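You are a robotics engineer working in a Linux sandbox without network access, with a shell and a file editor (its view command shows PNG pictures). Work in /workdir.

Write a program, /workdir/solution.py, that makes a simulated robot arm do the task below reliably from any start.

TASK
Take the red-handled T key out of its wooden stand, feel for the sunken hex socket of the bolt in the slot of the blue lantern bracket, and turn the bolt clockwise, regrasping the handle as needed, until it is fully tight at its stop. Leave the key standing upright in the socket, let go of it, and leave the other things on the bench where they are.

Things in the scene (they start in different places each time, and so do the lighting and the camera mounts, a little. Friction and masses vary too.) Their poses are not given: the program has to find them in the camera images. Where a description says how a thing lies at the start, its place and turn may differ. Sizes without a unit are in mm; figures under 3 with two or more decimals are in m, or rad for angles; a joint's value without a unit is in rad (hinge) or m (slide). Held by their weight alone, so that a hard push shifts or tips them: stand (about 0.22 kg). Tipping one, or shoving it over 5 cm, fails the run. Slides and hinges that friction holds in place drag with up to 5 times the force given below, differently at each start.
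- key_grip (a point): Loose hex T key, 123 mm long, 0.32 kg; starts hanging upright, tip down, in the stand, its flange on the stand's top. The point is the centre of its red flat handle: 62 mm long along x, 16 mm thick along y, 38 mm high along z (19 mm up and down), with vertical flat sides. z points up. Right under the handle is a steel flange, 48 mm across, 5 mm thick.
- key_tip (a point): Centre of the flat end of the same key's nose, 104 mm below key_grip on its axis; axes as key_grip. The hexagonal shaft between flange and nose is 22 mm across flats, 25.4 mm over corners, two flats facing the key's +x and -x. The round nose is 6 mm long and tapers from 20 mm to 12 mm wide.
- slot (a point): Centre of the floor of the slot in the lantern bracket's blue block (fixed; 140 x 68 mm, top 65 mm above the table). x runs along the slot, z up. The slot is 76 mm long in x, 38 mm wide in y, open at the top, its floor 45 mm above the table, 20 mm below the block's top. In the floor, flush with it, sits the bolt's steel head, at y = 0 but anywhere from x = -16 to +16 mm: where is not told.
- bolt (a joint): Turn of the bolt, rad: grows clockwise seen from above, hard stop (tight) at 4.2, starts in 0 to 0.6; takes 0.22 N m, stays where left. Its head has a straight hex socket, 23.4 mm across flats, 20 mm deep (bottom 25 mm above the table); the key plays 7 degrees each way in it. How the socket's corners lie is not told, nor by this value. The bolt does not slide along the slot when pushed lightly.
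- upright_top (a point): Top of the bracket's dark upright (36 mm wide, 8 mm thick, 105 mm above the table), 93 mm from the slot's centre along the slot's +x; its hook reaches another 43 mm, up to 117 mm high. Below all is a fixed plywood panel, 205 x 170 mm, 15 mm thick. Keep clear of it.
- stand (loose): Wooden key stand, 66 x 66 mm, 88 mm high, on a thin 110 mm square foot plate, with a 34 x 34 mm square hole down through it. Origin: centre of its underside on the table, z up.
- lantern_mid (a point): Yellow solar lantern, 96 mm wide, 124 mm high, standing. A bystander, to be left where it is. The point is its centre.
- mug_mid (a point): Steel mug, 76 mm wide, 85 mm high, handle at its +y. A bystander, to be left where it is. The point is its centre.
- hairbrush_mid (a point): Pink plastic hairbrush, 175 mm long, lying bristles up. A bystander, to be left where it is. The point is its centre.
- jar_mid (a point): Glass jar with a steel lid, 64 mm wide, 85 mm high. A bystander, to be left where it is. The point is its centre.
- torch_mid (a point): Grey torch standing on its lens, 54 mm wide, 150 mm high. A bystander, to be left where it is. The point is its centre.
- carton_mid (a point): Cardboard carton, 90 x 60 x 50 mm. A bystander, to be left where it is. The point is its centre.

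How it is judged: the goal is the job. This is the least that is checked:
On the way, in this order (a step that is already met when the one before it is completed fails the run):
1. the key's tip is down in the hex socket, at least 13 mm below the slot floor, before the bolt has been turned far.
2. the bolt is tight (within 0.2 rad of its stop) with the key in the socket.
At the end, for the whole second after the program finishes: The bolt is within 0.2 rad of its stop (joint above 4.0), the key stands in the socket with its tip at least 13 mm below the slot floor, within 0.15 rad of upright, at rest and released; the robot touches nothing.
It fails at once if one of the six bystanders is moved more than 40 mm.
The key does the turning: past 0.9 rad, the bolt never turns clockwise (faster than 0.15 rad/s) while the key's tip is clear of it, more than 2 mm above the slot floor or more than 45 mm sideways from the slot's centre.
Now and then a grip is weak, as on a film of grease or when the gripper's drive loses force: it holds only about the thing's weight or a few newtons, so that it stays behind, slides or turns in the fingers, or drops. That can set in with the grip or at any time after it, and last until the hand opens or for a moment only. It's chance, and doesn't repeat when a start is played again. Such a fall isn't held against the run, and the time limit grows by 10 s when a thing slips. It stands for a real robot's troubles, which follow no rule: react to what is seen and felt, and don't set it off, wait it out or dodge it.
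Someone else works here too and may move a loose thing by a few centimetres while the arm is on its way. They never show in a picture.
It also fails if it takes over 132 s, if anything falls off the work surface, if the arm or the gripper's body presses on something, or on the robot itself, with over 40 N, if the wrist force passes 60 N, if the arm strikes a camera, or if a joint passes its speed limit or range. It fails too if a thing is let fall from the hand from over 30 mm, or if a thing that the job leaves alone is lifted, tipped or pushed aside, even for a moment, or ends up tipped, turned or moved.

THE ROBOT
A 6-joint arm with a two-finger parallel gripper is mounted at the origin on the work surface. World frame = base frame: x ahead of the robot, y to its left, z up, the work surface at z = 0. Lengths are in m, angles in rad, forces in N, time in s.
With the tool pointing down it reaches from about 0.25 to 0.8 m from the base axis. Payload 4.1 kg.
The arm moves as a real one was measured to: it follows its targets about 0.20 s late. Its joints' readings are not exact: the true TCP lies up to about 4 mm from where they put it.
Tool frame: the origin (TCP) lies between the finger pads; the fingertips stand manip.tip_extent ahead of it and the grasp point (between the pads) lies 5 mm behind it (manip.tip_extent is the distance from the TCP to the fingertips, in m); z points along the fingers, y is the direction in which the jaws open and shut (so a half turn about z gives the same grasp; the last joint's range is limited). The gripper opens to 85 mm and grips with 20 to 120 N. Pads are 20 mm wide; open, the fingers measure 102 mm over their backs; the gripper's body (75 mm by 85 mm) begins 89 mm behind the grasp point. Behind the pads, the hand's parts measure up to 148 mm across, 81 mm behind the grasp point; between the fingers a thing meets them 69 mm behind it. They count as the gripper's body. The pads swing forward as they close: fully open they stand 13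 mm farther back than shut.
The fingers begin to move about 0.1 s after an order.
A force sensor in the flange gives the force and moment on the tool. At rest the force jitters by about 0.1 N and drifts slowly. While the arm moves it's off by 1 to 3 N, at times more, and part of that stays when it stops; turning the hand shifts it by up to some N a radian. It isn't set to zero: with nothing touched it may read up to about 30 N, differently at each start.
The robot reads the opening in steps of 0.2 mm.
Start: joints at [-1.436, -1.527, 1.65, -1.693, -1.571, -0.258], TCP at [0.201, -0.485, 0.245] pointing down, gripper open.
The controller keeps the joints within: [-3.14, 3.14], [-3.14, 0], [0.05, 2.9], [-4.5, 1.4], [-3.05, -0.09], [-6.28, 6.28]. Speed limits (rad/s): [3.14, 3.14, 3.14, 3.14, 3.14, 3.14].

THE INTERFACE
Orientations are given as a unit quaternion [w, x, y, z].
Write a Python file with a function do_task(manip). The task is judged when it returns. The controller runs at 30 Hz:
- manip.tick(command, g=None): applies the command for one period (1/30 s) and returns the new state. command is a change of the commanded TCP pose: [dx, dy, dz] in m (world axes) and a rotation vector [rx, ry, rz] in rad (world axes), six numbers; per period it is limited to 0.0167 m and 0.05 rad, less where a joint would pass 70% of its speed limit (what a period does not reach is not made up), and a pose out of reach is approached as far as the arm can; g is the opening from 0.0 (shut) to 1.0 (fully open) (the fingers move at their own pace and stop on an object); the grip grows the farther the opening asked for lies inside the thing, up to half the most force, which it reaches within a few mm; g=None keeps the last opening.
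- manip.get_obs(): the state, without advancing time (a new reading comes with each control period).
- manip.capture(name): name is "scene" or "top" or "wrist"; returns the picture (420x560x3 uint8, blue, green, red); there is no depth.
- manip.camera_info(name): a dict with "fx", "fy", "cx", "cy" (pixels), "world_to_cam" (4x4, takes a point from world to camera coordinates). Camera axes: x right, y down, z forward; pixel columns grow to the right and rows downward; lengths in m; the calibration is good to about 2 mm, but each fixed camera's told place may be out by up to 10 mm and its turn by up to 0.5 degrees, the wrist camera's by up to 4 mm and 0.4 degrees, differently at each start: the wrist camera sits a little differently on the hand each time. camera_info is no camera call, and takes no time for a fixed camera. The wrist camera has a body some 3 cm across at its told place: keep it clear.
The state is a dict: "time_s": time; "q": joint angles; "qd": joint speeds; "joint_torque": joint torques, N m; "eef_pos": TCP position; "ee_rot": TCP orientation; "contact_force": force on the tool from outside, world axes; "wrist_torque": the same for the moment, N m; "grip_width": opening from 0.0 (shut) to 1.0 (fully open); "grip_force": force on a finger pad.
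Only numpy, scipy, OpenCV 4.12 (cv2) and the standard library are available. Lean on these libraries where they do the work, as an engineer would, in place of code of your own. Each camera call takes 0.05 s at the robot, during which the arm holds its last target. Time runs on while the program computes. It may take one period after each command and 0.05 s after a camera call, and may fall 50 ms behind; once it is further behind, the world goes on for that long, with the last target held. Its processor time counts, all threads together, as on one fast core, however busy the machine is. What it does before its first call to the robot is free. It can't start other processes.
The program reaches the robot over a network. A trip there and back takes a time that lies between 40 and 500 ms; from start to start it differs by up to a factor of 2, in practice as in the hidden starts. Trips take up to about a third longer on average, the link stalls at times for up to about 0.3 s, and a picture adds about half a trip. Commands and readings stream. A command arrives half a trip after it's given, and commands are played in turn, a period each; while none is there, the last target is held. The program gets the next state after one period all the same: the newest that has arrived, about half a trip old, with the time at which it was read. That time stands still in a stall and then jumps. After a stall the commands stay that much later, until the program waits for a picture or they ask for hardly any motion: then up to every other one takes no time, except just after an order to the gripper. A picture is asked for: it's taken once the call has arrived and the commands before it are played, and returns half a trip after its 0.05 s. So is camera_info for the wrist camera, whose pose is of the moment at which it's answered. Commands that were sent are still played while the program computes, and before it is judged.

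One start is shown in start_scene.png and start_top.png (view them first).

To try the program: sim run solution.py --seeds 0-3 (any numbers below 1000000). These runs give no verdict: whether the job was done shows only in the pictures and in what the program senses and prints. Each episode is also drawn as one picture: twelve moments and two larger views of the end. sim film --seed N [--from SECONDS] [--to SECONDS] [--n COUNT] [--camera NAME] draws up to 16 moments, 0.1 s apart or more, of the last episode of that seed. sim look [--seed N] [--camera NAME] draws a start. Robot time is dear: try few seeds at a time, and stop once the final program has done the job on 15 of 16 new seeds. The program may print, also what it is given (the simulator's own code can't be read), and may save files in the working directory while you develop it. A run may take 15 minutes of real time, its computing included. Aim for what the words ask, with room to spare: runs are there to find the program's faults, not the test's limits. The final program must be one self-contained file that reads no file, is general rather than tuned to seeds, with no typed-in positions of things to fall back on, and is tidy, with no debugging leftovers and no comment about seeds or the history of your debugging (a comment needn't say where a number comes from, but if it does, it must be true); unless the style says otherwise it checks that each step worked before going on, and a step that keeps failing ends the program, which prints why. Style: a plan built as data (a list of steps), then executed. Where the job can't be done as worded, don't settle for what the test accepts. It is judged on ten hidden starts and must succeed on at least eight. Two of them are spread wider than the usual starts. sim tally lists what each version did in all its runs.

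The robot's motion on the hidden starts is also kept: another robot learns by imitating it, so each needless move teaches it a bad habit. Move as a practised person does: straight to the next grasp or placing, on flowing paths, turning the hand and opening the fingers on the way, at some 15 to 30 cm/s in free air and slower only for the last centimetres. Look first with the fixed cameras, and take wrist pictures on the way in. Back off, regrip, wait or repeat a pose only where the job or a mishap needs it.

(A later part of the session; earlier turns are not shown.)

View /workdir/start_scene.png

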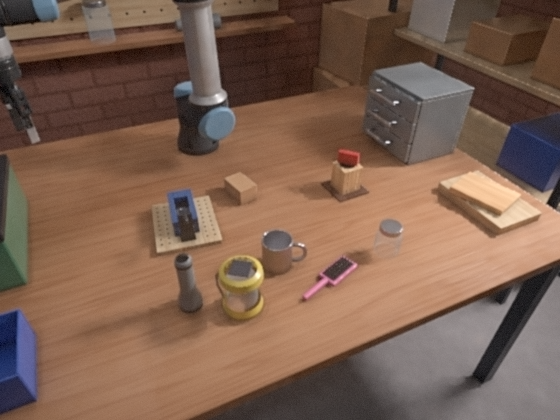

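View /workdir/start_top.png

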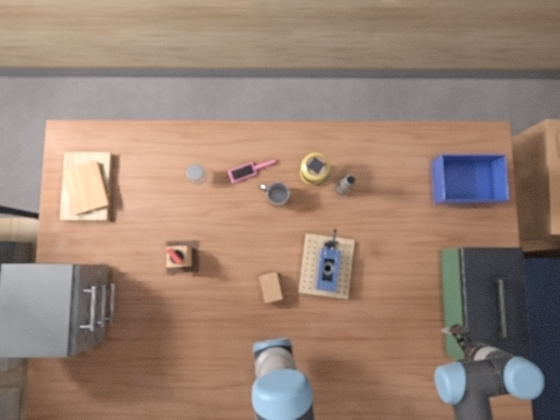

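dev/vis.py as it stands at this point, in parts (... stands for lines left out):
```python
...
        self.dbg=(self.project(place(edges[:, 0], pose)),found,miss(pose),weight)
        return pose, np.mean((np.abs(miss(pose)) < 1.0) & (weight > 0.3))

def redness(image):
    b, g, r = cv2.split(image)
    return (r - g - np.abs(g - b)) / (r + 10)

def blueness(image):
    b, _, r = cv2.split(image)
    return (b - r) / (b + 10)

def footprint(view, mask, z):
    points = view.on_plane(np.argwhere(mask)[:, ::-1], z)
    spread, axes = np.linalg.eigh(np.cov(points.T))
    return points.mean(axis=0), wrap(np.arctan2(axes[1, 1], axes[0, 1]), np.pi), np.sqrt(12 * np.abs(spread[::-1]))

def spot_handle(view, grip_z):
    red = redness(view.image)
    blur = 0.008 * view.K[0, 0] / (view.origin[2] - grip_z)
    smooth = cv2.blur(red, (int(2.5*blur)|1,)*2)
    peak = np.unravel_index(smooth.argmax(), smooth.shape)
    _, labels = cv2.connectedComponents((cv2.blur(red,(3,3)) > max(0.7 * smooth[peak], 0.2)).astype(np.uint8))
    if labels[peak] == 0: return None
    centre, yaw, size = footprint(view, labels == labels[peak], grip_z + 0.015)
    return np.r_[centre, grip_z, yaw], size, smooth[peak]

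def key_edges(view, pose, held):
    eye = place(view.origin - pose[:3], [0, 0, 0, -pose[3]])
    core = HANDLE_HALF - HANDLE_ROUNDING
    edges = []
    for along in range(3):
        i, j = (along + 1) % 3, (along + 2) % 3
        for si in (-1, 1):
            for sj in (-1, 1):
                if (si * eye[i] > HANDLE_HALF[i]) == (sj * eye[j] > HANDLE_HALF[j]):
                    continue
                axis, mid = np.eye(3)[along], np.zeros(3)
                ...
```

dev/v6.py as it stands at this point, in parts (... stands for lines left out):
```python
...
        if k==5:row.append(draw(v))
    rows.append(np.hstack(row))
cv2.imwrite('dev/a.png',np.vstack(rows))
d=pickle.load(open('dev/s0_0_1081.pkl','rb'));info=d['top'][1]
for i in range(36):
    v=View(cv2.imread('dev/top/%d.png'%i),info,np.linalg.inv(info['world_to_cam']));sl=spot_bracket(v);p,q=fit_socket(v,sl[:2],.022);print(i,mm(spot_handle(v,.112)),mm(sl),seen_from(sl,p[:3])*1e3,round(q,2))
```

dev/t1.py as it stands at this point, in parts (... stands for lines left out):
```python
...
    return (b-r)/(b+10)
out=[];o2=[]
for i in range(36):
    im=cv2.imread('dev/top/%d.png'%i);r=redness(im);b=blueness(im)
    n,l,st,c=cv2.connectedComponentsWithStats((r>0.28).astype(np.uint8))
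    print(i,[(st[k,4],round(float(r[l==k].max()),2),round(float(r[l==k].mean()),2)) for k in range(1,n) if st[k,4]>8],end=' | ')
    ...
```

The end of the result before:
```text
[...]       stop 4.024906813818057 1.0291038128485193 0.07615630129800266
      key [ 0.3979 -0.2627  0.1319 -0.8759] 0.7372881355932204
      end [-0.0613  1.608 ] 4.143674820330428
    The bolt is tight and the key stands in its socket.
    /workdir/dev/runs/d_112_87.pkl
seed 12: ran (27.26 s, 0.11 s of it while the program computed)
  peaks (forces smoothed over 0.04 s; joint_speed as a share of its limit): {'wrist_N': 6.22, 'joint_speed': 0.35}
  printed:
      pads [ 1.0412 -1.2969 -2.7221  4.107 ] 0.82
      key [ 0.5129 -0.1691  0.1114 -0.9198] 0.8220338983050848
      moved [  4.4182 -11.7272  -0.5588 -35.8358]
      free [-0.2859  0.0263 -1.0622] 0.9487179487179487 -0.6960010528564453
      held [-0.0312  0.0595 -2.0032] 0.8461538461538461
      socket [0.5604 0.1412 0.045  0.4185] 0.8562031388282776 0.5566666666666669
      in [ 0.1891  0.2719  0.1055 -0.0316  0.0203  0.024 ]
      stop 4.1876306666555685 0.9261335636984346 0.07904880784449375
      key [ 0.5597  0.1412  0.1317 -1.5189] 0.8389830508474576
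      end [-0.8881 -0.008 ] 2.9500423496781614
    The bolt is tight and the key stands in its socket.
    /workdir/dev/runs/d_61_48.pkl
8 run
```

```bash
cd /workdir; python3 dev/show.py d_75_105 carry sight_socket 5 | cut -c1-130; cat > dev/drop.py <<'E'
import sys,traceback
sys.path[:0]=['/workdir','/workdir/dev']
import solution as S,rec,numpy as np
class Drop(rec.Rec):
    n=None
    def tick(s,c,g=None):
        if s.n is None and s.marks and s.marks[-1][0]=='carry':
            s.n=len(s.log)+int(24+(abs(s.o0['contact_force'][0])*1000)%60);print('drop at',s.n-len(s.log))
        if s.n and s.n<=len(s.log)<s.n+8:g=.24
        return super().tick(c,g)
def peek(self):
    arm=self.arm;arm.opening=1.
    arm.hold(1.2);arm.look('top');arm.look('scene');arm.look('wrist')
    raise RuntimeError
def do_task(m):
    r=Drop(m)
    S.REMEDIES["the key slipped out of the hand"]=[S.Remedy([peek],S.Job.reach)]
    try: S.do_task(r)
    except RuntimeError: pass
    r.save('e')
E
sim run dev/drop.py --seeds 13-18 | grep -v "^      "; python3 - <<'E'
import pickle,glob,cv2,numpy as np
rows=[]
for n in sorted(glob.glob('/workdir/dev/runs/e_*')):
    d=pickle.load(open(n,'rb'));print(n);rows.append(np.hstack([p['im'] for p in d['pics'][-3:]]))
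cv2.imwrite('/workdir/dev/a.png',np.vstack(rows[:3]));cv2.imwrite('/workdir/dev/b.png',np.vstack(rows[3:]))
E
```

View /workdir/dev/a.png

View /workdir/dev/b.png

```text
[('survey', 0), ('reach', 0), ('sight_key', 65), ('grasp', 71), ('carry', 132), ('sight_socket', 257), ('aim', 263), ('insert', 30
132 6.15 cmd [ 533.19 -299.79  114.  ] -0.532 at [ 533.32 -299.96  114.33] -0.532 0.0 12.8 61.4 [-8.22 -2.98 -7.44] [-0.1  -0.05  
137 6.30 cmd [ 533.19 -299.79  117.15] -0.532 at [ 533.32 -299.96  114.29] -0.532 0.0 12.8 61.4 [-8.03 -3.2  -7.73] [-0.1  -0.05  
142 6.48 cmd [ 533.19 -299.79  133.81] -0.532 at [ 533.31 -299.97  114.31] -0.532 0.0 12.8 61.4 [-7.93 -3.25 -7.44] [-0.1  -0.05  
147 6.62 cmd [ 533.19 -299.79  164.  ] -0.532 at [ 533.31 -299.94  114.32] -0.532 0.0 12.8 61.4 [-8.   -3.13 -7.91] [-0.12 -0.07  
152 6.82 cmd [ 533.19 -299.79  197.32] -0.532 at [ 533.   -299.65  115.55] -0.532 0.0 12.8 60.7 [ -7.86  -2.57 -14.27] [-0.17 -0.1
157 6.96 cmd [ 533.16 -299.66  230.55] -0.531 at [ 532.96 -299.64  123.1 ] -0.532 0.0 12.8 60.7 [ -7.67  -3.7  -14.66] [-0.18 -0.1
162 7.16 cmd [ 531.6  -293.2   259.14] -0.529 at [ 533.19 -299.84  149.94] -0.532 0.0 12.8 60.7 [ -6.98  -4.   -14.85] [-0.19 -0.1
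167 7.27 cmd [ 525.2 -266.7  273. ] -0.519 at [ 533.37 -299.98  169.75] -0.532 0.0 12.8 60.7 [ -7.52  -2.99 -15.29] [-0.19 -0.13  
172 7.47 cmd [ 514.9  -224.03  274.98] -0.503 at [ 533.51 -300.06  208.88] -0.531 0.0 12.8 60.7 [ -8.19  -3.28 -14.28] [-0.2  -0.1
177 7.65 cmd [ 503.94 -178.68  274.98] -0.485 at [ 532.69 -296.71  243.04] -0.530 0.0 12.8 60.8 [ -7.69  -4.21 -13.37] [-0.33 -0.1
182 7.82 cmd [ 492.98 -133.31  274.98] -0.468 at [ 528.78 -280.79  263.71] -0.524 0.0 12.8 60.8 [ -7.21  -2.73 -14.42] [-0.26 -0.1
187 7.98 cmd [482.03 -87.95 274.98] -0.450 at [ 521.6  -250.37  272.31] -0.513 0.0 12.8 60.7 [ -7.41  -3.57 -14.15] [-0.29 -0.15  
192 8.14 cmd [471.07 -42.59 274.98] -0.433 at [ 512.41 -211.06  274.48] -0.498 0.0 12.8 60.7 [ -7.7  -3.  -13.5] [-0.2  -0.12  0.1
197 8.30 cmd [460.11   2.77 274.98] -0.416 at [ 502.33 -168.71  274.98] -0.482 0.0 12.8 60.7 [ -7.4   -3.42 -13.58] [-0.19 -0.13  
202 8.48 cmd [449.16  48.14 274.98] -0.398 at [ 490.4  -118.91  275.02] -0.463 0.0 12.8 60.7 [ -7.56  -3.69 -13.12] [-0.18 -0.14  
207 8.64 cmd [438.2   93.5  274.98] -0.381 at [480.04 -75.84 275.02] -0.446 0.0 12.8 60.7 [ -8.27  -2.46 -14.54] [-0.18 -0.15  0.1
212 8.78 cmd [427.24 138.86 274.98] -0.363 at [471.96 -43.37 275.  ] -0.433 0.0 12.8 60.7 [ -7.84  -2.82 -13.63] [-0.26 -0.15  0.1
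217 8.98 cmd [416.29 184.22 274.98] -0.346 at [460.49   4.6  274.87] -0.415 0.0 12.8 60.7 [ -7.    -2.95 -15.36] [-0.2  -0.15  0.1
222 9.10 cmd [405.33 229.58 274.98] -0.329 at [453.12  35.54 274.83] -0.403 0.0 12.8 60.7 [ -8.8   -3.22 -14.6 ] [-0.17 -0.15  0.1
227 9.27 cmd [394.4  274.82 274.89] -0.311 at [442.34  80.56 274.84] -0.386 0.0 12.8 60.7 [ -8.77  -3.17 -13.97] [-0.17 -0.15  0.1
232 9.47 cmd [384.97 313.88 270.25] -0.296 at [428.72 137.08 274.83] -0.364 0.0 15.2 15.7 [ -7.88  -3.67 -12.36] [-0.17 -0.14  0.1
237 9.62 cmd [380.35 333.01 250.98] -0.289 at [419.41 175.51 274.81] -0.350 0.0 12.2 66.0 [ -9.26  -2.02 -13.42] [-0.17 -0.14  0.1
242 9.76 cmd [379.67 335.82 220.53] -0.288 at [410.13 213.94 274.86] -0.335 0.0 12.2 66.0 [ -8.16  -3.01 -13.  ] [-0.16 -0.17  0.1
247 9.89 cmd [379.67 335.82 197.13] -0.288 at [401.42 250.03 274.83] -0.321 0.0 12.2 66.0 [ -7.5   -2.94 -13.16] [-0.13 -0.15  0.1
252 10.13 cmd [379.67 335.82 189.4 ] -0.288 at [387.35 307.31 268.66] -0.299 0.0 12.2 66.1 [ -8.48  -1.4  -12.66] [ 0.02 -0.11  0.
seed 13: ran (13.35 s, 0.09 s of it while the program computed)
  peaks (forces smoothed over 0.04 s; joint_speed as a share of its limit): {'wrist_N': 4.68, 'joint_speed': 0.2}
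  printed:
    drop at 58
    8.9 s, carry: the key slipped out of the hand
    /workdir/dev/runs/e_38_92.pkl
seed 14: ran (12.25 s, 0.07 s of it while the program computed)
  peaks (forces smoothed over 0.04 s; joint_speed as a share of its limit): {'wrist_N': 5.03, 'joint_speed': 0.2}
  printed:
    drop at 25
    7.8 s, carry: the key slipped out of the hand
    /workdir/dev/runs/e_93_39.pkl
seed 15: ran (13.36 s, 0.06 s of it while the program computed)
  peaks (forces smoothed over 0.04 s; joint_speed as a share of its limit): {'wrist_N': 6.72, 'joint_speed': 0.31}
  printed:
    drop at 37
    9.0 s, carry: the key slipped out of the hand
    /workdir/dev/runs/e_32_65.pkl
seed 16: ran (12.25 s, 0.07 s of it while the program computed)
  peaks (forces smoothed over 0.04 s; joint_speed as a share of its limit): {'wrist_N': 4.98, 'joint_speed': 0.2}
  printed:
    drop at 49
    7.2 s, carry: the key slipped out of the hand
    /workdir/dev/runs/e_83_90.pkl
seed 17: ran (14.87 s, 0.06 s of it while the program computed)
  peaks (forces smoothed over 0.04 s; joint_speed as a share of its limit): {'wrist_N': 5.66, 'joint_speed': 0.25}
  printed:
    drop at 70
    10.6 s, sight_socket: the key slipped out of the hand
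    /workdir/dev/runs/e_188_65.pkl
seed 18: ran (12.54 s, 0.07 s of it while the program computed)
  peaks (forces smoothed over 0.04 s; joint_speed as a share of its limit): {'wrist_N': 7.33, 'joint_speed': 0.23}
  printed:
    drop at 57
    8.2 s, carry: the key slipped out of the hand
    /workdir/dev/runs/e_80_10.pkl
seed 13 drawn, picture: /workdir/pics/film_35_13.png
seed 14 drawn, picture: /workdir/pics/film_35_14.png
seed 15 drawn, picture: /workdir/pics/film_35_15.png
seed 16 drawn, picture: /workdir/pics/film_35_16.png
seed 17 drawn, picture: /workdir/pics/film_35_17.png
seed 18 drawn, picture: /workdir/pics/film_35_18.png
6 run
/workdir/dev/runs/e_188_65.pkl
/workdir/dev/runs/e_32_65.pkl
/workdir/dev/runs/e_38_92.pkl
/workdir/dev/runs/e_80_10.pkl
/workdir/dev/runs/e_83_90.pkl
/workdir/dev/runs/e_93_39.pkl
```

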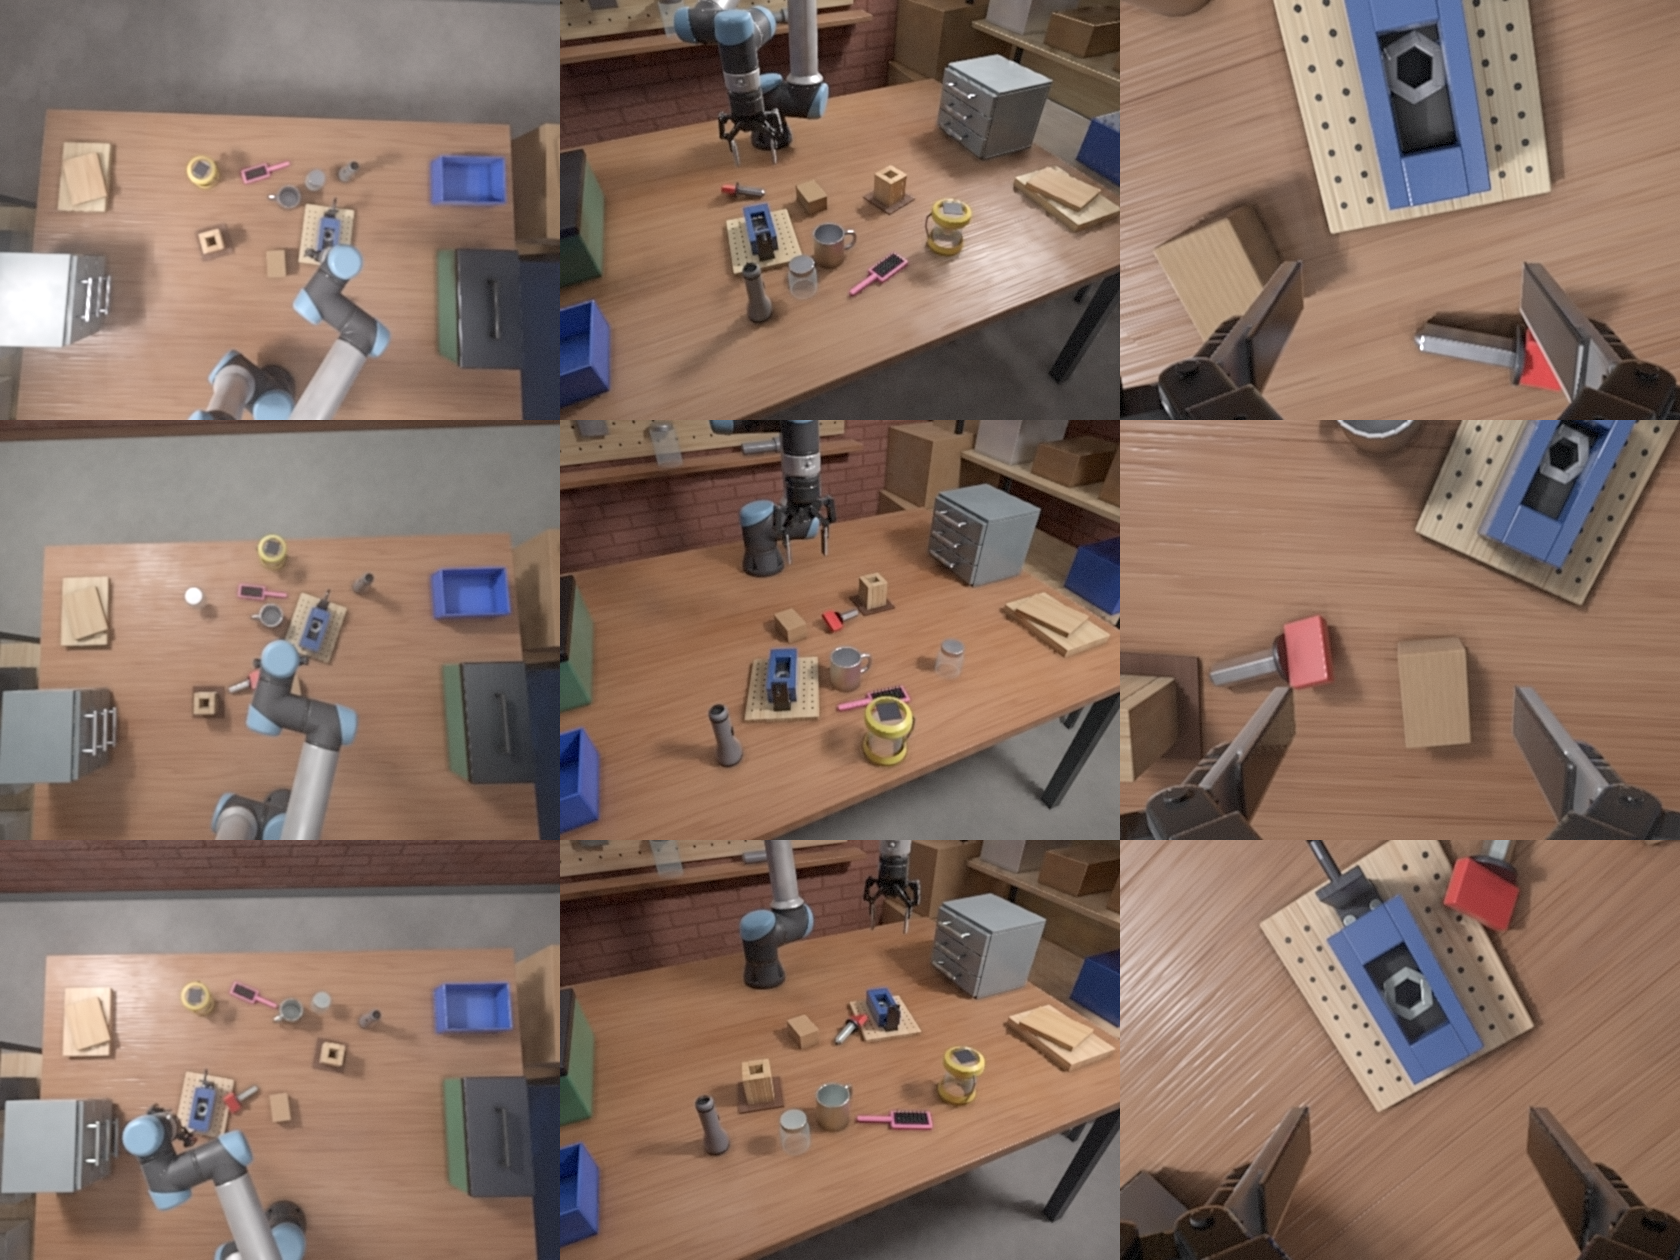

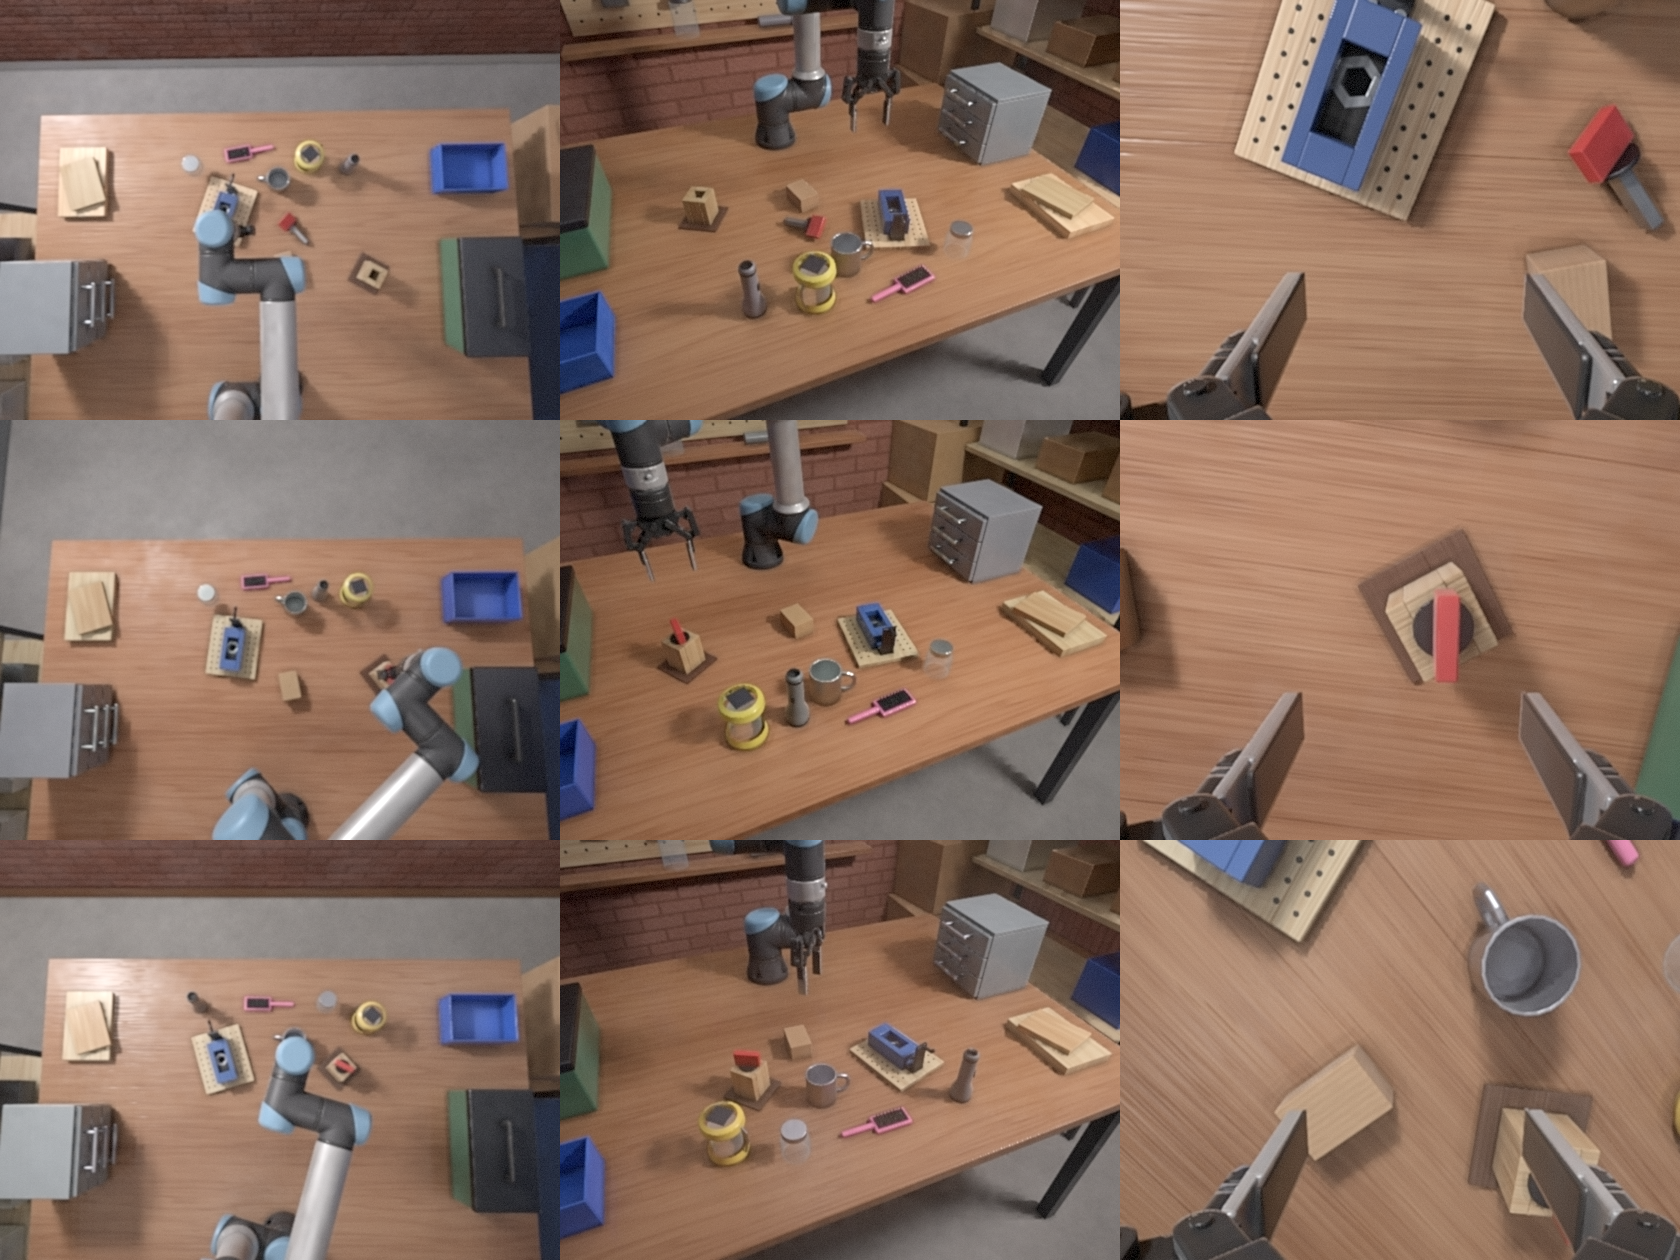

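```bash
cd /workdir; cp solution.py dev/sol_v1.py; python3 - <<'E'
s=open('solution.py').read()
def rep(a,b):
    global s
    assert s.count(a)==1,a
    s=s.replace(a,b)
def between(a,b,new):
    global s
    i=s.index(a);j=s.index(b,i) if b else len(s);s=s[:i]+new+s[j:]
rep('''Poses are (x, y, z, yaw) in the world frame. The hand points down; its yaw is the heading of
the tool's x axis, the side on which the wrist camera sits.
''','''Poses are (x, y, z, yaw) in the world frame. The hand points down; its yaw is the heading of
the tool's x axis, the side on which the wrist camera sits. Only to stand a fallen key up does
the hand lean; its pose then has two more entries, roll and pitch.
''')
rep("from collections import Counter, deque, namedtuple","from collections import Counter, deque\nfrom itertools import product")
rep("import least_squares","import least_squares, minimize")
rep("KEY_LENGTH, NOSE_LENGTH = 0.104, 0.006\n","SHAFT_RADIUS, KEY_LENGTH, NOSE_LENGTH = 0.0127, 0.104, 0.006\n")
rep("UPRIGHT_X, UPRIGHT_TOP = 0.093, 0.105","UPRIGHT_X = 0.093")
rep("FEEL_DEPTH, SEATED_DEPTH = 0.0045, 0.018","SEATED_DEPTH = 0.018\nMOST_LEAN = np.radians(58)\nTRIES_ASIDE = [(0, 0), (0.007, 0), (-0.007, 0), (0, 0.006), (0, -0.006), (0.014, 0), (-0.014, 0)]\nTRIES_TURNED = [0, 0.16, -0.16, 0.32, -0.32]")
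rep("STROKE = 0.085\n","STROKE = 0.085\nDOWN = Rotation.from_euler(\"x\", np.pi)\n")
rep('''    def on_plane(self, pixels, z):
        rays = np.c_[pixels, np.ones(len(pixels))] @ np.linalg.inv(self.K).T @ self.R.T
''','''    def rays(self, pixels):
        return np.c_[pixels, np.ones(len(pixels))] @ np.linalg.inv(self.K).T @ self.R.T

    def on_plane(self, pixels, z):
        rays = self.rays(pixels)
''')
between("def spot_handle","def spot_bracket",'''def redness(image):
    b, g, r = cv2.split(image)
    return (r - g - np.abs(g - b)) / (r + 10)


def handle_mask(view, z):
    """The reddest patch over the bench that is as wide as the handle, or None."""
    red = redness(view.image)
    distance = np.linalg.norm(np.r_[view.on_plane([view.K[:2, 2]], z)[0], z] - view.origin)
    width = int(0.02 * view.K[0, 0] / distance) | 1
    smooth = cv2.blur(red, (width, width))
    peaks = np.argwhere(smooth > 0.24)
    spots = view.on_plane(peaks[:, ::-1], z)
    peaks = peaks[(spots[:, 0] > 0.1) & (np.linalg.norm(spots, axis=1) < 0.85)]
    if not len(peaks):
        return None
    peak = tuple(peaks[smooth[tuple(peaks.T)].argmax()])
    mask = cv2.blur(red, (3, 3)) > max(0.7 * smooth[peak], 0.2)
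    labels = cv2.connectedComponents(mask.astype(np.uint8))[1]
    return labels == labels[peak] if labels[peak] else None


def spot_handle(view, grip_z):
    """Rough pose of the key if its handle is at this height, or None."""
    mask = handle_mask(view, grip_z)
    if mask is None:
        return None
    centre, yaw, size = footprint(view, mask, grip_z + 0.015)
    return np.r_[centre, grip_z, yaw] if 0.02 < size[0] < 0.13 else None


''')
rep('''# ---------------------------------------------------------------- the arm
''','''def fit_fallen_key(views):
    """The handle's centre, the key's rotation and a match, from its red and steel silhouettes."""
    masks = [handle_mask(view, 0.04) for view in views]
    if any(mask is None for mask in masks):
        return None
    rays = [view.rays([np.argwhere(mask).mean(axis=0)[::-1]])[0] for view, mask in zip(views, masks)]
    across = [np.eye(3) - np.outer(ray, ray) / (ray @ ray) for ray in rays]
    centre = np.linalg.solve(sum(across), sum(a @ view.origin for a, view in zip(across, views)))

    def prism(radius, corners, *heights):
        return np.array([np.r_[radius * heading((k + 0.5) * 2 * np.pi / corners), z]
                         for k in range(corners) for z in heights])

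    handle = np.array(list(product((-1, 1), repeat=3))) * (HANDLE_HALF - HANDLE_ROUNDING / 4)
    under = -HANDLE_HALF[2] - FLANGE_THICKNESS
    steel = [prism(FLANGE_RADIUS, 16, -HANDLE_HALF[2], under), prism(SHAFT_RADIUS, 6, under, NOSE_LENGTH - KEY_LENGTH),
             np.r_[prism(0.010, 8, NOSE_LENGTH - KEY_LENGTH), prism(0.006, 8, -KEY_LENGTH)]]
    evidence = []
    for view in views:
        b, _, r = cv2.split(view.image)
        is_red = np.clip((redness(view.image) - 0.25) / 0.06, -1, 1)
        is_grey = np.clip((0.27 - np.abs(r - b) / (np.maximum(r, b) + 10)) / 0.08, -1, 1)
        evidence.append((is_red, is_grey))

    def cost(p, start):
        rotation, score, area = start * Rotation.from_rotvec(p[3:] * [0.1, 0.1, 0.3]), 0, 0
        for view, maps in zip(views, evidence):
            layers = np.zeros((2, *maps[0].shape), np.uint8)
            for part, layer in zip([handle] + steel, (0, 1, 1, 1)):
                pixels = view.project(rotation.apply(part) + centre + p[:3] * 0.005)
                cv2.fillConvexPoly(layers[layer], cv2.convexHull(np.int32(pixels * 16)), 1, shift=4)
            cv2.subtract(layers[1], layers[0], dst=layers[1])
            for layer, belief in zip(layers, maps):
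                count = cv2.countNonZero(layer)
                score, area = score + cv2.mean(belief, layer)[0] * count, area + count
        return -score / max(area, 1)

    starts = [Rotation.from_euler("ZYZ", angles, degrees=True)
              for angles in product(range(0, 360, 20), (15, 50, 80), range(0, 180, 30))]
    starts.sort(key=lambda start: cost(np.zeros(6), start))
    fits = [(minimize(cost, np.zeros(6), (start,), "Nelder-Mead",
                      options=dict(initial_simplex=np.r_[np.eye(6), np.full((1, 6), -0.4)], xatol=0.03, maxfev=400)),
             start) for start in starts[:3]]
    best, start = min(fits, key=lambda fit: fit[0].fun)
    return centre + best.x[:3] * 0.005, start * Rotation.from_rotvec(best.x[3:] * [0.1, 0.1, 0.3]), -best.fun


# ---------------------------------------------------------------- the arm
''')
rep('''        self.target = np.zeros(4)
        self.target = self.pose
''','''        self.target, self.lean = np.zeros(4), np.zeros(2)
        self.target = self.pose
''')
rep('''        matrix = tool_matrix(self.obs)
        yaw = np.arctan2(matrix[1, 0], matrix[0, 0])
        return np.r_[matrix[:3, 3], self.target[3] + wrap(yaw - self.target[3], 2 * np.pi)]
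''','''        yaw = (Rotation.from_quat(self.obs["ee_rot"], scalar_first=True) * DOWN).as_euler("ZXY")[0]
        return np.r_[self.obs["eef_pos"], self.target[3] + wrap(yaw - self.target[3], 2 * np.pi)]

    @property
    def leaning(self):
        return np.abs(self.lean).max() > 0.01
''')
between("    def tick(self, target):","    def follow",'''    def tick(self, target):
        old, new = np.r_[self.target, self.lean], np.r_[target, self.lean][:6]
        turn = Rotation.from_euler("ZXY", new[3:]) * Rotation.from_euler("ZXY", old[3:]).inv()
        self.target, self.lean = new[:4], new[4:]
        self.obs = self.manip.tick(np.r_[(new - old)[:3], turn.as_rotvec()], self.opening)

''')
between("        poses, times = [self.target], [0.0]","        kernel =",'''        poses, times = [np.r_[self.target, self.lean]], [0.0]
        for pose, speed in legs:
            poses.append(np.r_[pose, poses[-1][4:]][:6])
            step = poses[-1] - poses[-2]
            angle = np.linalg.norm(step[3:] * [1, 1.6, 1.6])
            times.append(times[-1] + max(np.linalg.norm(step[:3]) / speed, angle / TURN_RATE, DT))
''')
between("class Job:",None,'''class Job:
    """The steps, and what they hand on to each other."""

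    def __init__(self, manip):
        self.arm = Arm(manip)
        self.key = None             # the key's pose where it was last known to be
        self.fallen = None          # the hand's pose on a fallen key, and its lean with the key upright
        self.jaw_turn = 0.0         # a quarter turn while the handle is held by its ends
        self.slot = None
        self.socket = None          # the socket's rim; its yaw is the hand's when the key went in
        self.in_hand = None         # the handle's centre, seen from the hand
        self.squeeze = None         # the grip force when in_hand was last known
        self.height_bias = 0.0      # of heights measured with the wrist camera
        self.mount_checked = False
        self.free_wrench = None     # the wrist sensor's reading while nothing is touched
        self.tries_aside = self.tries_turned = 0
        self.stop = StopDetector()

    # -------- what is felt and seen

    def check_held(self):
        if self.arm.gap < 0.006:
            hand = self.arm.pose
            if np.linalg.norm(hand[:2] - self.key[:2]) < 0.015 and self.key[2] == GRIP_Z_IN_STAND:
                raise Mishap("the key stayed in the stand")
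            self.key = at_height(hand, 0.05)
            raise Mishap("the key fell")

    def key_shifted(self):
        return abs(self.arm.obs["grip_force"] - self.squeeze) > 3.5

    def grip_firm(self):
        return self.arm.obs["grip_force"] > 50 and 0.010 < self.arm.gap < 0.0145

    def hand_for(self, depth, yaw):
        """The hand's pose that holds the key's tip this deep in the socket."""
        grip = np.r_[self.socket[:2], SLOT_FLOOR - depth + KEY_LENGTH, yaw]
        return np.r_[place(-self.in_hand, grip), yaw]

    def depth(self, hand):
        return SLOT_FLOOR + KEY_LENGTH - hand[2] - self.in_hand[2]

    def sight_pose(self):
        yaw = self.slot[3] + np.clip(self.arm.target[3] - self.slot[3], -0.5, 0.5)
        return np.r_[self.slot[:2] - SIGHT_BACK * heading(yaw), SIGHT_Z, yaw]

    def standing_key(self, view, grip_z):
        """The key that stands at this height in a wrist picture, its yaw the one nearer the hand's."""
        guess = spot_handle(view, grip_z)
        if guess is None:
            return None
        key, match = fit_key(view, guess, held=False)
        print("  key", key, match)
        key[3] = self.arm.target[3] + wrap(key[3] - self.arm.target[3], np.pi)
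        return key if match > 0.5 and abs(key[2] - self.height_bias - grip_z) < 0.010 else None

    def held_key(self, view):
        """The handle's centre seen from the hand: at its known height, unless the key has slid."""
        hand = self.arm.pose
        expected = raised(np.r_[place(self.in_hand, hand), hand[3]], self.height_bias)
        key, match = fit_key(view, expected, held=True)
        print("  free", (seen_from(expected, key[:3])) * 1e3, match, self.arm.obs["grip_force"] - self.squeeze)
        if match > 0.6 and abs(key[2] - expected[2]) < 0.0045 and not self.key_shifted():
            key, match = fit_key(view, (key + expected) / 2, held=True, height_sigma=1e-5)
            height = self.in_hand[2]
        else:
            guesses = [raised(expected, -slide) for slide in (0.008, 0.016, 0.024)] + [spot_handle(view, expected[2])]
            fits = [fit_key(view, np.r_[guess[:3], hand[3]], held=True) for guess in guesses if guess is not None]
            key, match = max([(key, match)] + fits, key=lambda fit: fit[1])
            height = key[2] - hand[2] - self.height_bias
        print("  held", (seen_from(hand, key[:3])) * 1e3, height, match)
        return np.r_[seen_from(hand, key[:3])[:2], height] if match > 0.4 else None

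    # -------- fetching the key

    def survey(self):
        view = self.arm.look("top")
        self.key, self.slot = spot_handle(view, GRIP_Z_IN_STAND), spot_bracket(view)
        if self.key is None or self.slot is None:
            raise Mishap("the top camera does not show the key and the bracket")
        on_the_way = (2 * self.slot[3] + self.arm.target[3]) / 3
        self.key[3] = on_the_way + wrap(self.key[3] - on_the_way, np.pi)

    def reach(self):
        arm = self.arm
        arm.opening = 1.0
        hover = raised(self.key, HOVER_RISE)
        way = hover - arm.target
        distance = np.linalg.norm(way[:2])
        over_bystanders = [(at_height(hover - way * 0.07 / distance, 0.215), FAST)] if distance > 0.12 else []
        arm.move(*over_bystanders, (hover, BRISK))

    def sight_key(self):
        arm = self.arm
        view = arm.look("wrist")
        if not self.mount_checked:
            pads, match = fit_pads(View(view.image, arm.lens, arm.mount))
            print("  pads", pads * 1e3, match)
            if match > 0.5:
                arm.mount[:3, 3] -= pads[:3]
                self.mount_checked = True
                view = View(view.image, arm.lens, tool_matrix(arm.obs) @ arm.mount)
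        key = self.standing_key(view, self.key[2])
        if key is None:
            raise Mishap("the key is not where it was")
        print("  moved", (key - self.key) * 1e3)
        self.height_bias = key[2] - self.key[2]
        self.key = at_height(key, self.key[2])

    def grasp(self):
        arm = self.arm
        free = arm.wrench
        if arm.move((raised(self.key, 0.04), 0.12), (raised(self.key, GRASP_RISE), 0.10), blend=0.4,
                    until=lambda: (arm.wrench - free)[2] > 12):
            raise Mishap("the fingers did not get a firm grip")
        arm.opening = 0.0
        if not arm.hold(arm.lag + 1.0, until=self.grip_firm):
            raise Mishap("the fingers did not get a firm grip")
        arm.hold(2 * DT)
        self.in_hand, self.squeeze = np.array([0, 0, -GRASP_RISE]), arm.obs["grip_force"]

    def carry(self):
        arm, sight = self.arm, self.sight_pose()
        arm.move((at_height(arm.target, CARRY_Z), BRISK), (at_height(sight, CARRY_Z), FAST), (sight, BRISK),
                 until=self.check_held)

    # -------- seating it

    def sight_socket(self):
        arm = self.arm
        view = arm.look("wrist")
        self.check_held()
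        hand, in_hand = arm.pose, self.held_key(view)
        socket, match = fit_socket(view, self.slot[:2], 0.045)
        print("  socket", socket, match, arm.lag)
        if in_hand is None or match < 0.65:
            raise Mishap("the wrist camera does not show the key and the socket")
        self.in_hand, self.squeeze = in_hand, arm.obs["grip_force"]
        turn = wrap(socket[3] - hand[3], np.pi / 3)
        if arm.turn_left + turn < MOST_TURN + 0.5:
            turn += np.pi / 3
        self.socket = np.r_[socket[:2] + (arm.target - hand)[:2], SLOT_FLOOR, hand[3] + turn]
        self.tries_aside = self.tries_turned = 0

    def aim(self):
        arm, yaw = self.arm, self.socket[3]
        above = self.hand_for(SLOT_FLOOR - BLOCK_TOP - 0.008, yaw)
        legs = [(above, 0.15), (self.hand_for(-0.002, yaw), SLOW)]
        if arm.target[2] < above[2]:
            legs.insert(0, (at_height(arm.target, above[2] + 0.01), 0.1))
        self.free_wrench = None
        if arm.move(*legs, blend=0.5, until=self.key_shifted):
            raise Mishap("the key shifted in the fingers")

    def insert(self):
        """Lower the key by feel until its hexagon is well down in the socket."""
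        arm, yaw = self.arm, self.socket[3]
        depth = entry = self.depth(arm.target)
        deadline, readings = arm.obs["time_s"] + 25, deque(maxlen=8)
        while (reached := self.depth(arm.pose)) < SEATED_DEPTH - PUSH_LEAD:
            self.check_held()
            if self.free_wrench is None:
                readings.append(arm.wrench)
                if reached > entry - 0.001:
                    self.free_wrench = np.median(readings, axis=0)
            elif (arm.wrench - self.free_wrench)[2] > TOUCH_FORCE or arm.obs["time_s"] > deadline:
                print("  blocked", reached, arm.wrench - self.free_wrench)
                arm.tick(self.hand_for(reached - 0.001, yaw))
                if abs(reached - NOSE_LENGTH) < 0.0045:
                    raise Mishap("the hexagon caught on the rim")
                raise self.missed()
            limit = min(max(reached, entry) + PUSH_LEAD, SEATED_DEPTH)
            depth = max(depth, min(depth + PUSH_LEAD / arm.lag * DT, limit))
            arm.tick(self.hand_for(depth, yaw))
        print("  in", arm.wrench - self.free_wrench)

    def missed(self):
        return Mishap("the righted key missed the socket" if self.arm.leaning else "the key missed the socket")

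    def feel_centre(self):
        """Run the nose once round the socket's walls and take the centre of where it touched."""
        arm, yaw = self.arm, self.socket[3]
        centre, touches = arm.target, []

        def note_touch():
            felt = arm.wrench - self.free_wrench
            if np.linalg.norm(felt[3:5]) > 0.15 and felt[2] < 3:
                touches.append((arm.pose - centre)[:2] + felt[[4, 3]] * [-1, 1] / TIP_STIFFNESS)

        share = np.linspace(0, 1, 70)
        radius = 0.0045 * np.interp(share, [0, 0.12, 0.88, 1], [0, 1, 1, 0])
        circle = radius * heading(2.6 * np.pi * share)
        arm.follow(centre + np.c_[circle.T, np.zeros((len(share), 2))], until=note_touch)
        arm.hold(arm.lag / 2, until=note_touch)
        if len(touches) < 15:
            raise self.missed()
        walls = heading(yaw + self.jaw_turn + np.arange(6) * np.pi / 3)
        fit = least_squares(lambda p: np.r_[((touches - p[:2]) @ walls).max(axis=1) - p[2], p[2] - 0.0024],
                            [0, 0, 0.0024], loss="soft_l1", f_scale=3e-4, x_scale=1e-3, gtol=1e-12)
        print("  felt", seen_from(np.r_[0, 0, 0, yaw], np.r_[fit.x[:2], 0]) * 1e3, fit.x[2] * 1e3, len(touches), np.std(fit.fun) * 1e3)
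        self.socket[:2] += fit.x[:2]
        self.in_hand[2] += self.depth(centre) - (NOSE_LENGTH - 0.001)
        arm.move((self.hand_for(self.depth(centre), yaw), SLOW), blend=0.2)

    def try_turned(self):
        self.tries_turned += 1
        self.socket[3] += TRIES_TURNED[self.tries_turned] - TRIES_TURNED[self.tries_turned - 1]
        self.arm.move((np.r_[self.arm.target[:3], self.socket[3]], SLOW), blend=0.3)
        self.arm.hold(self.arm.lag)

    def try_aside(self):
        arm, yaw = self.arm, self.socket[3]
        self.tries_aside += 1
        shift = np.subtract(TRIES_ASIDE[self.tries_aside], TRIES_ASIDE[self.tries_aside - 1])
        self.socket[:3] = place(np.r_[shift, 0], self.socket)
        depth = min(self.depth(arm.target), 0) - 0.002
        arm.move((raised(arm.target, self.depth(arm.target) - depth), SLOW), (self.hand_for(depth, yaw), 0.03),
                 blend=0.2)
        arm.hold(arm.lag)

    def back_off(self):
        arm = self.arm
        arm.move((at_height(arm.target, SIGHT_Z + 0.01), 0.1), (raised(self.sight_pose(), 0.01), 0.15),
                 blend=0.3, until=self.check_held)

    # -------- turning the bolt

    def tighten(self):
        """Turn briskly as far as the stop cannot be, then gently until the torque rises."""
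        arm = self.arm
        start = yaw = arm.target[3]
        brisk_end = self.socket[3] - LEAST_TURN
        rate = 0.0
        while True:
            now = arm.pose[3]
            turned = self.socket[3] - now
            if arm.leaning or not self.grip_firm() or arm.turn_left < 0:
                raise Mishap("the handle needs a new grip")
            self.stop.note(now, arm.obs, bolt_turning=start - now > 0.45)
            if turned > LEAST_TURN - 0.2 and self.stop.at_stop():
                print("  stop", turned, self.stop.drag, now - yaw)
                return
            if turned > MOST_TURN + 2 * KEY_PLAY + 0.3:
                raise Mishap("no stop was felt")
            gentle = TURN_LEAD / arm.lag
            rate = min(rate + 2.5 * DT, TURN_RATE, np.sqrt(gentle ** 2 + 4 * max(yaw - brisk_end, 0)))
            yaw = min(yaw, max(yaw - rate * DT, min(now, brisk_end) - TURN_LEAD))
            arm.tick(self.hand_for(SEATED_DEPTH, yaw))

    def let_go(self):
        arm = self.arm
        arm.opening, gap = 1.0, arm.gap
        if not arm.hold(arm.lag + 1.0, until=lambda: arm.gap > min(gap + 0.009, 0.08)):
            raise Mishap("the fingers did not open")

    def withdraw(self):
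        """Rise clear of the handle and bring the hand upright above it."""
        arm = self.arm
        hover = at_height(arm.target, GRIP_Z_IN_SOCKET + HOVER_RISE)
        upright = [(np.r_[hover + [0, 0, 0, self.jaw_turn], 0, 0], BRISK)] if arm.leaning else []
        arm.move((hover, BRISK), *upright, blend=0.4)
        self.socket[3] += self.jaw_turn
        self.jaw_turn = 0.0

    def inspect(self):
        key = self.standing_key(self.arm.look("wrist"), GRIP_Z_IN_SOCKET)
        if key is None or np.linalg.norm(key[:2] - self.socket[:2]) > 0.015:
            self.key = at_height(self.socket, 0.05)
            raise Mishap("the key does not stand in the socket")
        print("  end", (key[:2] - self.socket[:2]) * 1e3, (key[2] - self.height_bias - GRIP_Z_IN_SOCKET) * 1e3)
        self.key = at_height(key, GRIP_Z_IN_SOCKET)

    def prepare_regrip(self):
        """Centre on the seated key, half a turn back if the last joint could not finish from here."""
        self.socket[:2] = self.key[:2]
        if self.arm.turn_left < MOST_TURN + 0.5 - (self.socket[3] - self.arm.target[3]):
            self.key[3] += np.pi
            self.socket[3] += np.pi

    # -------- after a fall

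    def search(self):
        """Find the key with the scene camera, then measure how it lies from two wrist pictures."""
        arm = self.arm
        arm.opening, self.jaw_turn = 1.0, 0.0
        arm.move((np.r_[at_height(arm.target, CARRY_Z), arm.lean], BRISK),
                 (np.r_[at_height(arm.target, CARRY_Z), 0, 0], BRISK), blend=0.4)
        yaw, views = arm.target[3], [arm.look("scene")]
        for aside, z in ((0, CARRY_Z), (0.06, 0.21), (-0.06, 0.21)):
            spot = spot_handle(views[-1], 0.05)
            self.key = self.key if spot is None else spot
            arm.move((np.r_[place(np.array([-0.045, aside, 0]), np.r_[self.key[:2], z, yaw]), yaw], BRISK))
            views.append(arm.look("wrist"))
        found = fit_fallen_key(views[-2:])
        if found is None or found[2] < 0.4:
            raise Mishap("the key cannot be found")
        centre, rotation, match = found
        print("  fallen", centre, rotation.as_euler("ZYZ", degrees=True), match)
        x_axis, y_axis, up = rotation.as_matrix().T
        self.key = np.r_[centre, yaw + wrap(np.arctan2(x_axis[1], x_axis[0]) - yaw, np.pi)]
        if up[2] > np.cos(0.25):
            if np.linalg.norm(centre[:2] - self.slot[:2]) > 0.06:
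                self.key[2] = GRIP_Z_IN_STAND
                raise Mishap("the key stayed in the stand")
            if centre[2] < GRIP_Z_IN_SOCKET + 0.007:
                self.socket[3] = self.key[3]
                self.key[2] = GRIP_Z_IN_SOCKET
                raise Mishap("the key fell into the socket")

        # The jaws take the pair of the handle's faces that is more nearly upright. The fingers
        # lean a little toward the tip, so that they need not lean too far to stand the key up.
        by_ends = abs(x_axis[2]) < abs(y_axis[2]) - 0.2
        jaws = x_axis if by_ends else y_axis
        below = np.cross(up, jaws)
        below *= -np.sign(below[2])
        lean = np.clip(np.arccos(up[2]) - 0.35, 0.05, MOST_LEAN)
        fingers, camera_side = -up * np.cos(lean) + below * np.sin(lean), -up * np.sin(lean) - below * np.cos(lean)
        hand = Rotation.from_matrix(np.c_[camera_side, np.cross(fingers, camera_side), fingers])
        angles = (hand * DOWN).as_euler("ZXY")
        angles[1] -= np.clip(angles[1], -0.08, 0.08)
        lowest = centre[2] - 0.006 - 0.05 * abs(np.sin(angles[1]))
        back = max(0.004 - lowest, 0) if by_ends else 0.008
        self.fallen = np.r_[centre - back * fingers, angles], lean
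        self.in_hand = back * np.array([-np.sin(lean), 0, -np.cos(lean)])
        self.jaw_turn = np.pi / 2 * by_ends

    def pick_up(self):
        arm, grip = self.arm, self.fallen[0]
        backward = np.r_[Rotation.from_euler("ZXY", grip[3:]).apply([0, 0, 1]), 0, 0, 0]
        before = grip + 0.06 * backward
        arm.move((np.r_[before[:2], 0.21, before[3:]], BRISK), (before, 0.15), (grip + 0.012 * backward, SLOW))
        free = arm.wrench
        arm.move((grip, PUSH_LEAD * 2 / arm.lag), blend=0.2,
                 until=lambda: np.linalg.norm((arm.wrench - free)[:3]) > 12)
        arm.opening = 0.0
        if not arm.hold(arm.lag + 1.0, until=lambda: arm.obs["grip_force"] > 45 and arm.gap > 0.008):
            raise Mishap("the key fell")
        print("  picked", arm.gap, arm.wrench - free)

    def stand_up(self):
        """Carry the key to the bracket, find the socket, and lean the hand until the key is upright."""
        arm, lean = self.arm, self.fallen[1]
        outward = np.arctan2(self.slot[1], self.slot[0])
        side = -1 if outward < 0 else 1     # leaning across the reach, on the side away from the far row
        yaw = outward + side * np.pi / 2
        sight = np.r_[place(np.array([-0.05, -0.07 * side, 0]), np.r_[self.slot[:2], CARRY_Z, yaw]), yaw]
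        arm.move((at_height(np.r_[arm.target, arm.lean], CARRY_Z), 0.15), (np.r_[sight, 0, 0], BRISK),
                 until=self.check_held)
        socket, match = fit_socket(arm.look("wrist"), self.slot[:2], 0.045)
        print("  socket", socket, match)
        if match < 0.65:
            raise Mishap("the socket cannot be seen past the key")
        yaw += wrap(socket[3] - self.jaw_turn - yaw, np.pi / 3)
        self.socket, self.free_wrench = np.r_[socket[:3], yaw], None
        self.jaw_turn *= -side
        self.tries_aside = self.tries_turned = 0
        above = self.hand_for(SLOT_FLOOR - BLOCK_TOP - 0.006, yaw)
        arm.move((np.r_[at_height(above, CARRY_Z), 0, lean], BRISK), (above, 0.1), until=self.check_held)


# ---------------------------------------------------------------- the plan

FINISH = [Job.tighten, Job.let_go, Job.withdraw, Job.inspect]
INSERT = [Job.insert, *FINISH]
SEAT = [Job.sight_socket, Job.aim, *INSERT]
FETCH = [Job.reach, Job.sight_key, Job.grasp, Job.carry, *SEAT]
PLAN = [Job.survey, *FETCH]

FEEL = [Job.feel_centre, *INSERT]
TURN_AND_FEEL = [Job.try_turned, *FEEL]
ASIDE = [Job.try_aside, *INSERT]
LOOK_AGAIN = [Job.back_off, *SEAT]
TAKE_SEATED = [Job.inspect, Job.prepare_regrip, Job.grasp, *FINISH]
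REGRIP = [Job.let_go, Job.withdraw, *TAKE_SEATED]
RECOVER = [Job.search, Job.pick_up, Job.stand_up, *INSERT]

# For each mishap, the plan for the rest of the job after its first, second, ... occurrence.
REMEDIES = {
    "the top camera does not show the key and the bracket": [PLAN] * 2,
    "the key is not where it was": [RECOVER] * 2,
    "the fingers did not get a firm grip": [RECOVER] * 3,
    "the key stayed in the stand": [FETCH] * 4,
    "the key fell": [RECOVER] * 3,
    "the key cannot be found": [RECOVER],
    "the key fell into the socket": [[Job.reach, *TAKE_SEATED]] * 2,
    "the key shifted in the fingers": [LOOK_AGAIN] * 3,
    "the wrist camera does not show the key and the socket": [LOOK_AGAIN] * 2,
    "the hexagon caught on the rim": [FEEL] * 2 + [TURN_AND_FEEL] * 4,
    "the key missed the socket": [LOOK_AGAIN] + [ASIDE] * 6,
    "the righted key missed the socket": [ASIDE] * 6,
    "the handle needs a new grip": [REGRIP] * 4,
    "no stop was felt": [REGRIP],
    "the key does not stand in the socket": [RECOVER],
}


def do_task(manip):
    np.set_printoptions(precision=4, suppress=True)
    job, steps, mishaps = Job(manip), deque(PLAN), Counter()
    while steps:
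        step = steps.popleft()
        manip.marks.append((step.__name__, len(manip.log)))
        try:
            step(job)
        except Mishap as mishap:
            why = str(mishap)
            print(f"{job.arm.obs['time_s']:.1f} s, {step.__name__}: {why}")
            remedies = REMEDIES.get(why, [])[mishaps[why]:]
            if not remedies:
                print("No remedy is left: giving up.")
                return
            mishaps[why] += 1
            steps = deque(remedies[0])
    print("The bolt is tight and the key stands in its socket.")
''')
open('solution.py','w').write(s)
E
cat > dev/t2.py <<'E'
from ev import *
d=pickle.load(open('dev/s0_0_1081.pkl','rb'));info=d['top'][1]
print([spot_handle(View(cv2.imread('dev/top/%d.png'%i),info,np.linalg.inv(info['world_to_cam'])),.112) is None for i in range(36)].count(True))
for n in sorted(glob.glob('dev/runs/e_*')):
    d,info,X,P=load(n);V=[]
    for p in d['pics'][-3:]:
        i=d['info'][p['cam']][0];V.append(View(p['im'],i,tool_matrix(p['o'])@X if p['cam']=='wrist' else np.linalg.inv(i['world_to_cam'])))
    print(n,[None if (k:=spot_handle(v,.05)) is None else mm(k) for v in V])
    t=time.process_time();f=fit_fallen_key(V[1:])
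    if f:print('   ',f[0]*1e3,f[1].as_euler('ZYZ',degrees=True),f[2],time.process_time()-t)
E
python3 dev/t2.py
```

```text
0
dev/runs/e_188_65.pkl [None, array([ 346.66, -214.97,   50.  ,   31.48]), array([ 301.27, -197.22,   50.  ,    4.9 ])]
    [ 240.27 -206.77  -22.87] [150.08  44.17  28.39] 0.6518899921000183 0.5827380249999998
dev/runs/e_32_65.pkl [array([447.43,  89.88,  50.  , -14.5 ]), array([490.49,  67.21,  50.  , -13.6 ]), array([451.33,  80.65,  50.  ,  -1.6 ])]
    [438.01  92.96  25.14] [-67.9   69.42  72.5 ] 0.795103735208076 0.5295112879999997
dev/runs/e_38_92.pkl [array([419.16, 176.34,  50.  ,  30.47]), array([455.99, 161.59,  50.  , -19.03]), array([411.54, 173.98,  50.  ,  16.5 ])]
    [411.23 165.96  28.59] [127.88  88.31  55.01] 0.83563822024985 0.4951411189999999
dev/runs/e_80_10.pkl [array([546.55, -27.13,  50.  , -45.92]), array([599.6 , -43.05,  50.  , -30.04]), array([547.24, -19.42,  50.  , -15.21])]
    [544.88 -37.09  23.1 ] [ 42.36  78.44 123.65] 0.6773865230478756 0.49169960999999995
dev/runs/e_83_90.pkl [array([ 437.12, -350.03,   50.  ,   56.97]), array([ 417.14, -324.58,   50.  ,    5.29]), array([ 442.16, -339.89,   50.  ,    7.8 ])]
    [ 449.53 -335.47   91.46] [-121.71    4.76  128.32] 0.6222831606756003 0.4873504120000005
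dev/runs/e_93_39.pkl [array([ 558.72, -192.45,   50.  ,   61.81]), array([ 495.29, -180.12,   50.  ,   40.7 ]), None]
```

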